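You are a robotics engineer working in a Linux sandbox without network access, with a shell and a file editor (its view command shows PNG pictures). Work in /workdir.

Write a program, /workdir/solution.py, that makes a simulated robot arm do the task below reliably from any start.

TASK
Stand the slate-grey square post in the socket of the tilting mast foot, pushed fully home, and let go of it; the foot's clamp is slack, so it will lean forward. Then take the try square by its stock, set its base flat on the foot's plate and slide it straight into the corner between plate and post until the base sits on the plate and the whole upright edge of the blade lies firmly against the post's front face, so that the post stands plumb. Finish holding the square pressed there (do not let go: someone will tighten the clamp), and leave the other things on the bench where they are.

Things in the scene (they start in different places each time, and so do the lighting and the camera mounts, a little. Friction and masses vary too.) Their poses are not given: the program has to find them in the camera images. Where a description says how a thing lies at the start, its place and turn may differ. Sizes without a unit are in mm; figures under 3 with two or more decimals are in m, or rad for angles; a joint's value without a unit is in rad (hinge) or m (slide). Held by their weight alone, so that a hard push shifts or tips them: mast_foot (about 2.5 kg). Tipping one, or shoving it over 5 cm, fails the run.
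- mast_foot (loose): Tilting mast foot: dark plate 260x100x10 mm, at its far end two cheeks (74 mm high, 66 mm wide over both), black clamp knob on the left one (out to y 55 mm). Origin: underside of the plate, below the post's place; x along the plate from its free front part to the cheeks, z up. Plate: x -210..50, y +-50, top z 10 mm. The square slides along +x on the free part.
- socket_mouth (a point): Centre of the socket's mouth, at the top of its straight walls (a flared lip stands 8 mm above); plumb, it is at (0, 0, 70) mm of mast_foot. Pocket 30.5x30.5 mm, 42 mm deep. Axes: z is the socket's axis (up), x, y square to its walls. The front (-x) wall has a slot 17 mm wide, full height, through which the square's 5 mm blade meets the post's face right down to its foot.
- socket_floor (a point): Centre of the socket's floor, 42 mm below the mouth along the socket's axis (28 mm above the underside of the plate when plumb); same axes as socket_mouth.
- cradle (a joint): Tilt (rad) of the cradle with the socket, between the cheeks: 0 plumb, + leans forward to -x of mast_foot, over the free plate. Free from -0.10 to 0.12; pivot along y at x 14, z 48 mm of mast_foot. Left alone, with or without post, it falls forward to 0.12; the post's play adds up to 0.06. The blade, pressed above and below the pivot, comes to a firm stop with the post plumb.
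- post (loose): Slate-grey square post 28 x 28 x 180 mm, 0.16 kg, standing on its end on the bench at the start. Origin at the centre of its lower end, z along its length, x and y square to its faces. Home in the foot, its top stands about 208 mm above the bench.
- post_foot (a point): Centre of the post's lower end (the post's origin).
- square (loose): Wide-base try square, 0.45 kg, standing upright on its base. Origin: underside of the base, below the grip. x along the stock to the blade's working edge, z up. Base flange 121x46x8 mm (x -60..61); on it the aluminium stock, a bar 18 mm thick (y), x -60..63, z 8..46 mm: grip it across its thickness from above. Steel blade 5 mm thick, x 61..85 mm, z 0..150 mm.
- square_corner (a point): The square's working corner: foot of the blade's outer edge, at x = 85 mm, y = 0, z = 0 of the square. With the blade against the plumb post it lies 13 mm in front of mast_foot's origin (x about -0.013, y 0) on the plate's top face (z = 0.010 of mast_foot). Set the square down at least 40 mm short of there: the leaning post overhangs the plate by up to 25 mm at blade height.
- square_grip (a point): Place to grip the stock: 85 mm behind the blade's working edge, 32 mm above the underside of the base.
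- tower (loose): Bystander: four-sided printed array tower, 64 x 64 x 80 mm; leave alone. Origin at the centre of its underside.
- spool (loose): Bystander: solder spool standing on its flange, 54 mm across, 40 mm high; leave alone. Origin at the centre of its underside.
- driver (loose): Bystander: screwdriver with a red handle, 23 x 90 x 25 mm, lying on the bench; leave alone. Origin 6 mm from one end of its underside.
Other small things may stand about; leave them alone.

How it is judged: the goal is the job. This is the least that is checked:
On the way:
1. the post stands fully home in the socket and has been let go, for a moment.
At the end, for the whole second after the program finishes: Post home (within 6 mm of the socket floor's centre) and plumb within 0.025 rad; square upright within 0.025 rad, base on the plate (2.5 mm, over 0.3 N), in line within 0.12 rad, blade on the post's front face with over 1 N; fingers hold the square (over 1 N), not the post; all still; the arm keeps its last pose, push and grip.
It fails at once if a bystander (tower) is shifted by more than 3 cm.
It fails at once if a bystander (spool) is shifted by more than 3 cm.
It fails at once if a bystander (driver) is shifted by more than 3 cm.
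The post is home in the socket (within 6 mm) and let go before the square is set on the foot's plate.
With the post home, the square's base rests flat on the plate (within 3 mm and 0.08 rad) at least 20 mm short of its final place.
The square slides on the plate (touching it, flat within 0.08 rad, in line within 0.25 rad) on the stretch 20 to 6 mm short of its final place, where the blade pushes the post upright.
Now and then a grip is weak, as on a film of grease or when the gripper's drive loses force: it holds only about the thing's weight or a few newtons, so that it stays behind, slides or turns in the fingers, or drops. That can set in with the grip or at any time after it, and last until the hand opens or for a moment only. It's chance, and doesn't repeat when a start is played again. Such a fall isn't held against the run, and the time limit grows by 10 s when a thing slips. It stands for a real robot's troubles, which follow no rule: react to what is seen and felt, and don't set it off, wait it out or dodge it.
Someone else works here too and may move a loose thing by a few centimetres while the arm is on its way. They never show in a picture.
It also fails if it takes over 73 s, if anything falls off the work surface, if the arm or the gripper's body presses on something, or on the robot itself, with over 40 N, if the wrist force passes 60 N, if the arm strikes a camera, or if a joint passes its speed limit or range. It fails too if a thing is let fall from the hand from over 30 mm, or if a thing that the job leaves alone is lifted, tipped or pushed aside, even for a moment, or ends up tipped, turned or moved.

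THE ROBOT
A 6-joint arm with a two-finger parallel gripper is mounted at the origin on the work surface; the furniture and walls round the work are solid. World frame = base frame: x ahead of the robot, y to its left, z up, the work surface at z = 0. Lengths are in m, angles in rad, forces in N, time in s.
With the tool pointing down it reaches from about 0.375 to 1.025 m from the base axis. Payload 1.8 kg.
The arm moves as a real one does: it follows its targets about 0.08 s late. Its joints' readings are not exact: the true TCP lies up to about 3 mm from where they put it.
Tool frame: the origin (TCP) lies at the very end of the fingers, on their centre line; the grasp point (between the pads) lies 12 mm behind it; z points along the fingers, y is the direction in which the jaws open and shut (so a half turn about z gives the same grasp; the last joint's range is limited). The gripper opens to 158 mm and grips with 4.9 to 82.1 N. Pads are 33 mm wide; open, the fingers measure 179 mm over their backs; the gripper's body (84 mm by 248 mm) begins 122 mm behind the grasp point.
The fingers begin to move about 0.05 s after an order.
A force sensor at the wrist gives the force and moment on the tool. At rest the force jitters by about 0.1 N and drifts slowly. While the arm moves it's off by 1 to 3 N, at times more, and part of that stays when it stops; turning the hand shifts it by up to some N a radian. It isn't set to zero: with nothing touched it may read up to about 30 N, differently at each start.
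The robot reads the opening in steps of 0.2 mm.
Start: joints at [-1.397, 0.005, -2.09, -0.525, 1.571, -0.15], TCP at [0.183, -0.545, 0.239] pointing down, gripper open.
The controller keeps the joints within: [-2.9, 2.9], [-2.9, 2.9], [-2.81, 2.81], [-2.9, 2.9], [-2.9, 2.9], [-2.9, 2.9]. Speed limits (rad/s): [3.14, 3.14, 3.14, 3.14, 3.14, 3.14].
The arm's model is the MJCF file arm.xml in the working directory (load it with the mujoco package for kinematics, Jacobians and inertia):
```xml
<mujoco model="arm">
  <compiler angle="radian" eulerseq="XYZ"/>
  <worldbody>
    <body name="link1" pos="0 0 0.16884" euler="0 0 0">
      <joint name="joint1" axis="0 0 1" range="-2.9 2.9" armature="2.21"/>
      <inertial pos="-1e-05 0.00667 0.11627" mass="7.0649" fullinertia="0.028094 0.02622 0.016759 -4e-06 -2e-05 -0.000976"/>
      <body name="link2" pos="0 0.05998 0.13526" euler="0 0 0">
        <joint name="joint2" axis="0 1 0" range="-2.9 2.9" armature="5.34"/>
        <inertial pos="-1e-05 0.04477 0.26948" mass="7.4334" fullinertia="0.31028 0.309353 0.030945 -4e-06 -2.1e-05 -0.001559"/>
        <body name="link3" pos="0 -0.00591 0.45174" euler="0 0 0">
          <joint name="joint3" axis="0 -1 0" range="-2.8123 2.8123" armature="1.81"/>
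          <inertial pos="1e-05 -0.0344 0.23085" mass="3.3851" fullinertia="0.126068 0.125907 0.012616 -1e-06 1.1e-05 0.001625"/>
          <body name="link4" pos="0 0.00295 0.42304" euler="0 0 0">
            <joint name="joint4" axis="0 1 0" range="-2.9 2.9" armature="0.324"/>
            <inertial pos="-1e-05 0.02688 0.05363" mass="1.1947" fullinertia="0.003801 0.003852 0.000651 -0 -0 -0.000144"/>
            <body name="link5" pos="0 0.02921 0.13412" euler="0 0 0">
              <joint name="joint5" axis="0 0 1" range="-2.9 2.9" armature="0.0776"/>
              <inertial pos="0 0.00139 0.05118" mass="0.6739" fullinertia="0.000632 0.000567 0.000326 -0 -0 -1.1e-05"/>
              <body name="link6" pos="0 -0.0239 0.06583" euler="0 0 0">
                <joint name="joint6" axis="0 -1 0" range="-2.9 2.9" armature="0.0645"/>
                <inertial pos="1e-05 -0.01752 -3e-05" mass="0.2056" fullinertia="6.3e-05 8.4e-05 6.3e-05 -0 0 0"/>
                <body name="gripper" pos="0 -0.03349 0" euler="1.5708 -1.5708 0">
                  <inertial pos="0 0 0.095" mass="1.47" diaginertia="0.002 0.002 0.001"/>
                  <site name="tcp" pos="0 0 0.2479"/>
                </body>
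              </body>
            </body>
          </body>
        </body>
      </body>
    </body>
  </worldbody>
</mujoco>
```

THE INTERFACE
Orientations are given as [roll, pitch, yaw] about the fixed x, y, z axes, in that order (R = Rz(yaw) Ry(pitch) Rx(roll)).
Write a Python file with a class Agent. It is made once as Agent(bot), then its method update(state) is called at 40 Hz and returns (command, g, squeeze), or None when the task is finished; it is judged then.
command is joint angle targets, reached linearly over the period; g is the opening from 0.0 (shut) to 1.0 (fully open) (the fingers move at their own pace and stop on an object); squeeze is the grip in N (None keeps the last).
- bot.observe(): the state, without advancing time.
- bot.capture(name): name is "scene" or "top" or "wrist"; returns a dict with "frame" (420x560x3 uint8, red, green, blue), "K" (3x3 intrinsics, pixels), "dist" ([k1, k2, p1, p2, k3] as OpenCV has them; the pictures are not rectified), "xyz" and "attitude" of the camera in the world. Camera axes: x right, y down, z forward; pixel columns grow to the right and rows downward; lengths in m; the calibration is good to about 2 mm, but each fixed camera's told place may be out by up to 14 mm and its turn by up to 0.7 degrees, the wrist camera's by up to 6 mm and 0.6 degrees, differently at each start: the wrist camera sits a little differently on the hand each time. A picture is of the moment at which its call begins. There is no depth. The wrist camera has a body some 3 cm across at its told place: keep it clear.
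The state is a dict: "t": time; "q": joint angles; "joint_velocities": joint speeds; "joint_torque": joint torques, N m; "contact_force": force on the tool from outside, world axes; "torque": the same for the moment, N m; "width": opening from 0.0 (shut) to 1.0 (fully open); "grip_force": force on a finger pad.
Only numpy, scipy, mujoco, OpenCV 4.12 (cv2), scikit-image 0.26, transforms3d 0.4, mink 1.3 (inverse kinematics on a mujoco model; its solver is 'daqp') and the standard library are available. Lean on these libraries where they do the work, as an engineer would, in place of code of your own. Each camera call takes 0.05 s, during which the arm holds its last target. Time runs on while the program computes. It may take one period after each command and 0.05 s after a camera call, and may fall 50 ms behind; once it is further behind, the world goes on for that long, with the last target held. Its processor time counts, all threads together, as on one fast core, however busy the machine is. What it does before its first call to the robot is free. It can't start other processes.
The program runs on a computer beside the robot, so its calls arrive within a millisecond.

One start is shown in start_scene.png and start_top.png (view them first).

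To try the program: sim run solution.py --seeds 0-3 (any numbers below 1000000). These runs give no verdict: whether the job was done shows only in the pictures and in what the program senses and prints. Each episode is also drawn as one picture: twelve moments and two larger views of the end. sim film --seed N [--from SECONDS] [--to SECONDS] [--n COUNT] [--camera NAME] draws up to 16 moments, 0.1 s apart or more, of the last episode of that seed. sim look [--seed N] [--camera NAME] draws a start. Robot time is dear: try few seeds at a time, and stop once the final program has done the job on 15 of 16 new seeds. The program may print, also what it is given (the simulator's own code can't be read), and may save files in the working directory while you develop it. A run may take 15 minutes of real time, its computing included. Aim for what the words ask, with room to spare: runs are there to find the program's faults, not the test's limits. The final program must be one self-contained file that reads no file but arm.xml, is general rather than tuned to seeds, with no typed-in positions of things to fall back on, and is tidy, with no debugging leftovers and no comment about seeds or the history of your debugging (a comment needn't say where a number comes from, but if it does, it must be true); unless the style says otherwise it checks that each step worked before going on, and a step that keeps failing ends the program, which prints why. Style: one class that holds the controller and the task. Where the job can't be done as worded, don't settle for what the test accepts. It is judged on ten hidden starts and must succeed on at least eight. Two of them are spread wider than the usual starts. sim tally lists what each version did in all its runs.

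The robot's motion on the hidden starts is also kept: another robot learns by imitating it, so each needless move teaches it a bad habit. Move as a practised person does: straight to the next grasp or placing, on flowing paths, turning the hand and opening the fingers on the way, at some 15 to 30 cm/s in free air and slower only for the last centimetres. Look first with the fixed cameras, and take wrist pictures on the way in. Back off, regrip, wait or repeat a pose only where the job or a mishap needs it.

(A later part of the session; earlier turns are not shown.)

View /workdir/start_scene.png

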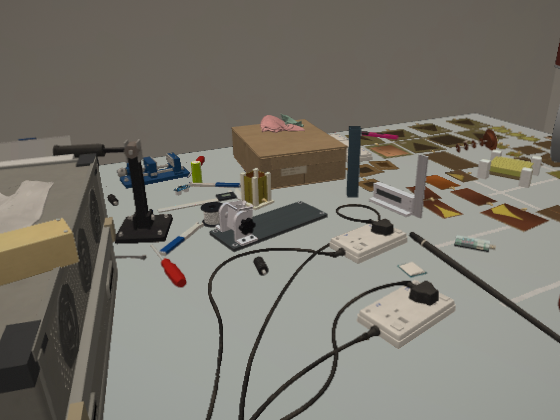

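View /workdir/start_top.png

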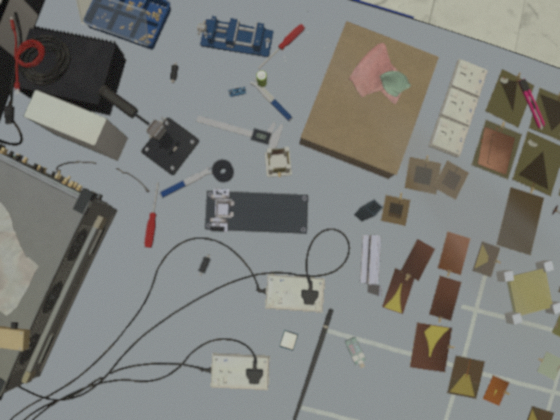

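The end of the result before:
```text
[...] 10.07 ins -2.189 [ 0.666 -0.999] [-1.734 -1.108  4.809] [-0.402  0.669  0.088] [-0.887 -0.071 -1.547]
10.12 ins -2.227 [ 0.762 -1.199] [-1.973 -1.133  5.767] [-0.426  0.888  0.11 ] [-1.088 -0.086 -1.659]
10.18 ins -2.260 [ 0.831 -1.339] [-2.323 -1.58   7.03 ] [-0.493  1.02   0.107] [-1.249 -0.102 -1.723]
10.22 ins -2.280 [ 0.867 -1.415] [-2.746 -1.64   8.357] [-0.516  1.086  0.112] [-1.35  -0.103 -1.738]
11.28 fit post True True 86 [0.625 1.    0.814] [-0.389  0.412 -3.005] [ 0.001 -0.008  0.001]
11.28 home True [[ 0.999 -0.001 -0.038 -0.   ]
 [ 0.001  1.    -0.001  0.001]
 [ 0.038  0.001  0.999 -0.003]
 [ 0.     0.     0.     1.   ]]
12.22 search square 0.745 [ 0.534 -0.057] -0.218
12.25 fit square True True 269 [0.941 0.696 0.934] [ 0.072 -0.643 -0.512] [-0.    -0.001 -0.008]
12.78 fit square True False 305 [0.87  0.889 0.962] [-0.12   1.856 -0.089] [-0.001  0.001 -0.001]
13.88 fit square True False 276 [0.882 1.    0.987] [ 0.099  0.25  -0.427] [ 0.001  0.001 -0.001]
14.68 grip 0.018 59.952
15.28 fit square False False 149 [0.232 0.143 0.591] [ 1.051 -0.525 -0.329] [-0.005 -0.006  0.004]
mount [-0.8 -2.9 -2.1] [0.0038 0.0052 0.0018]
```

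View /workdir/v.png

View /workdir/pics/film_7_0.png

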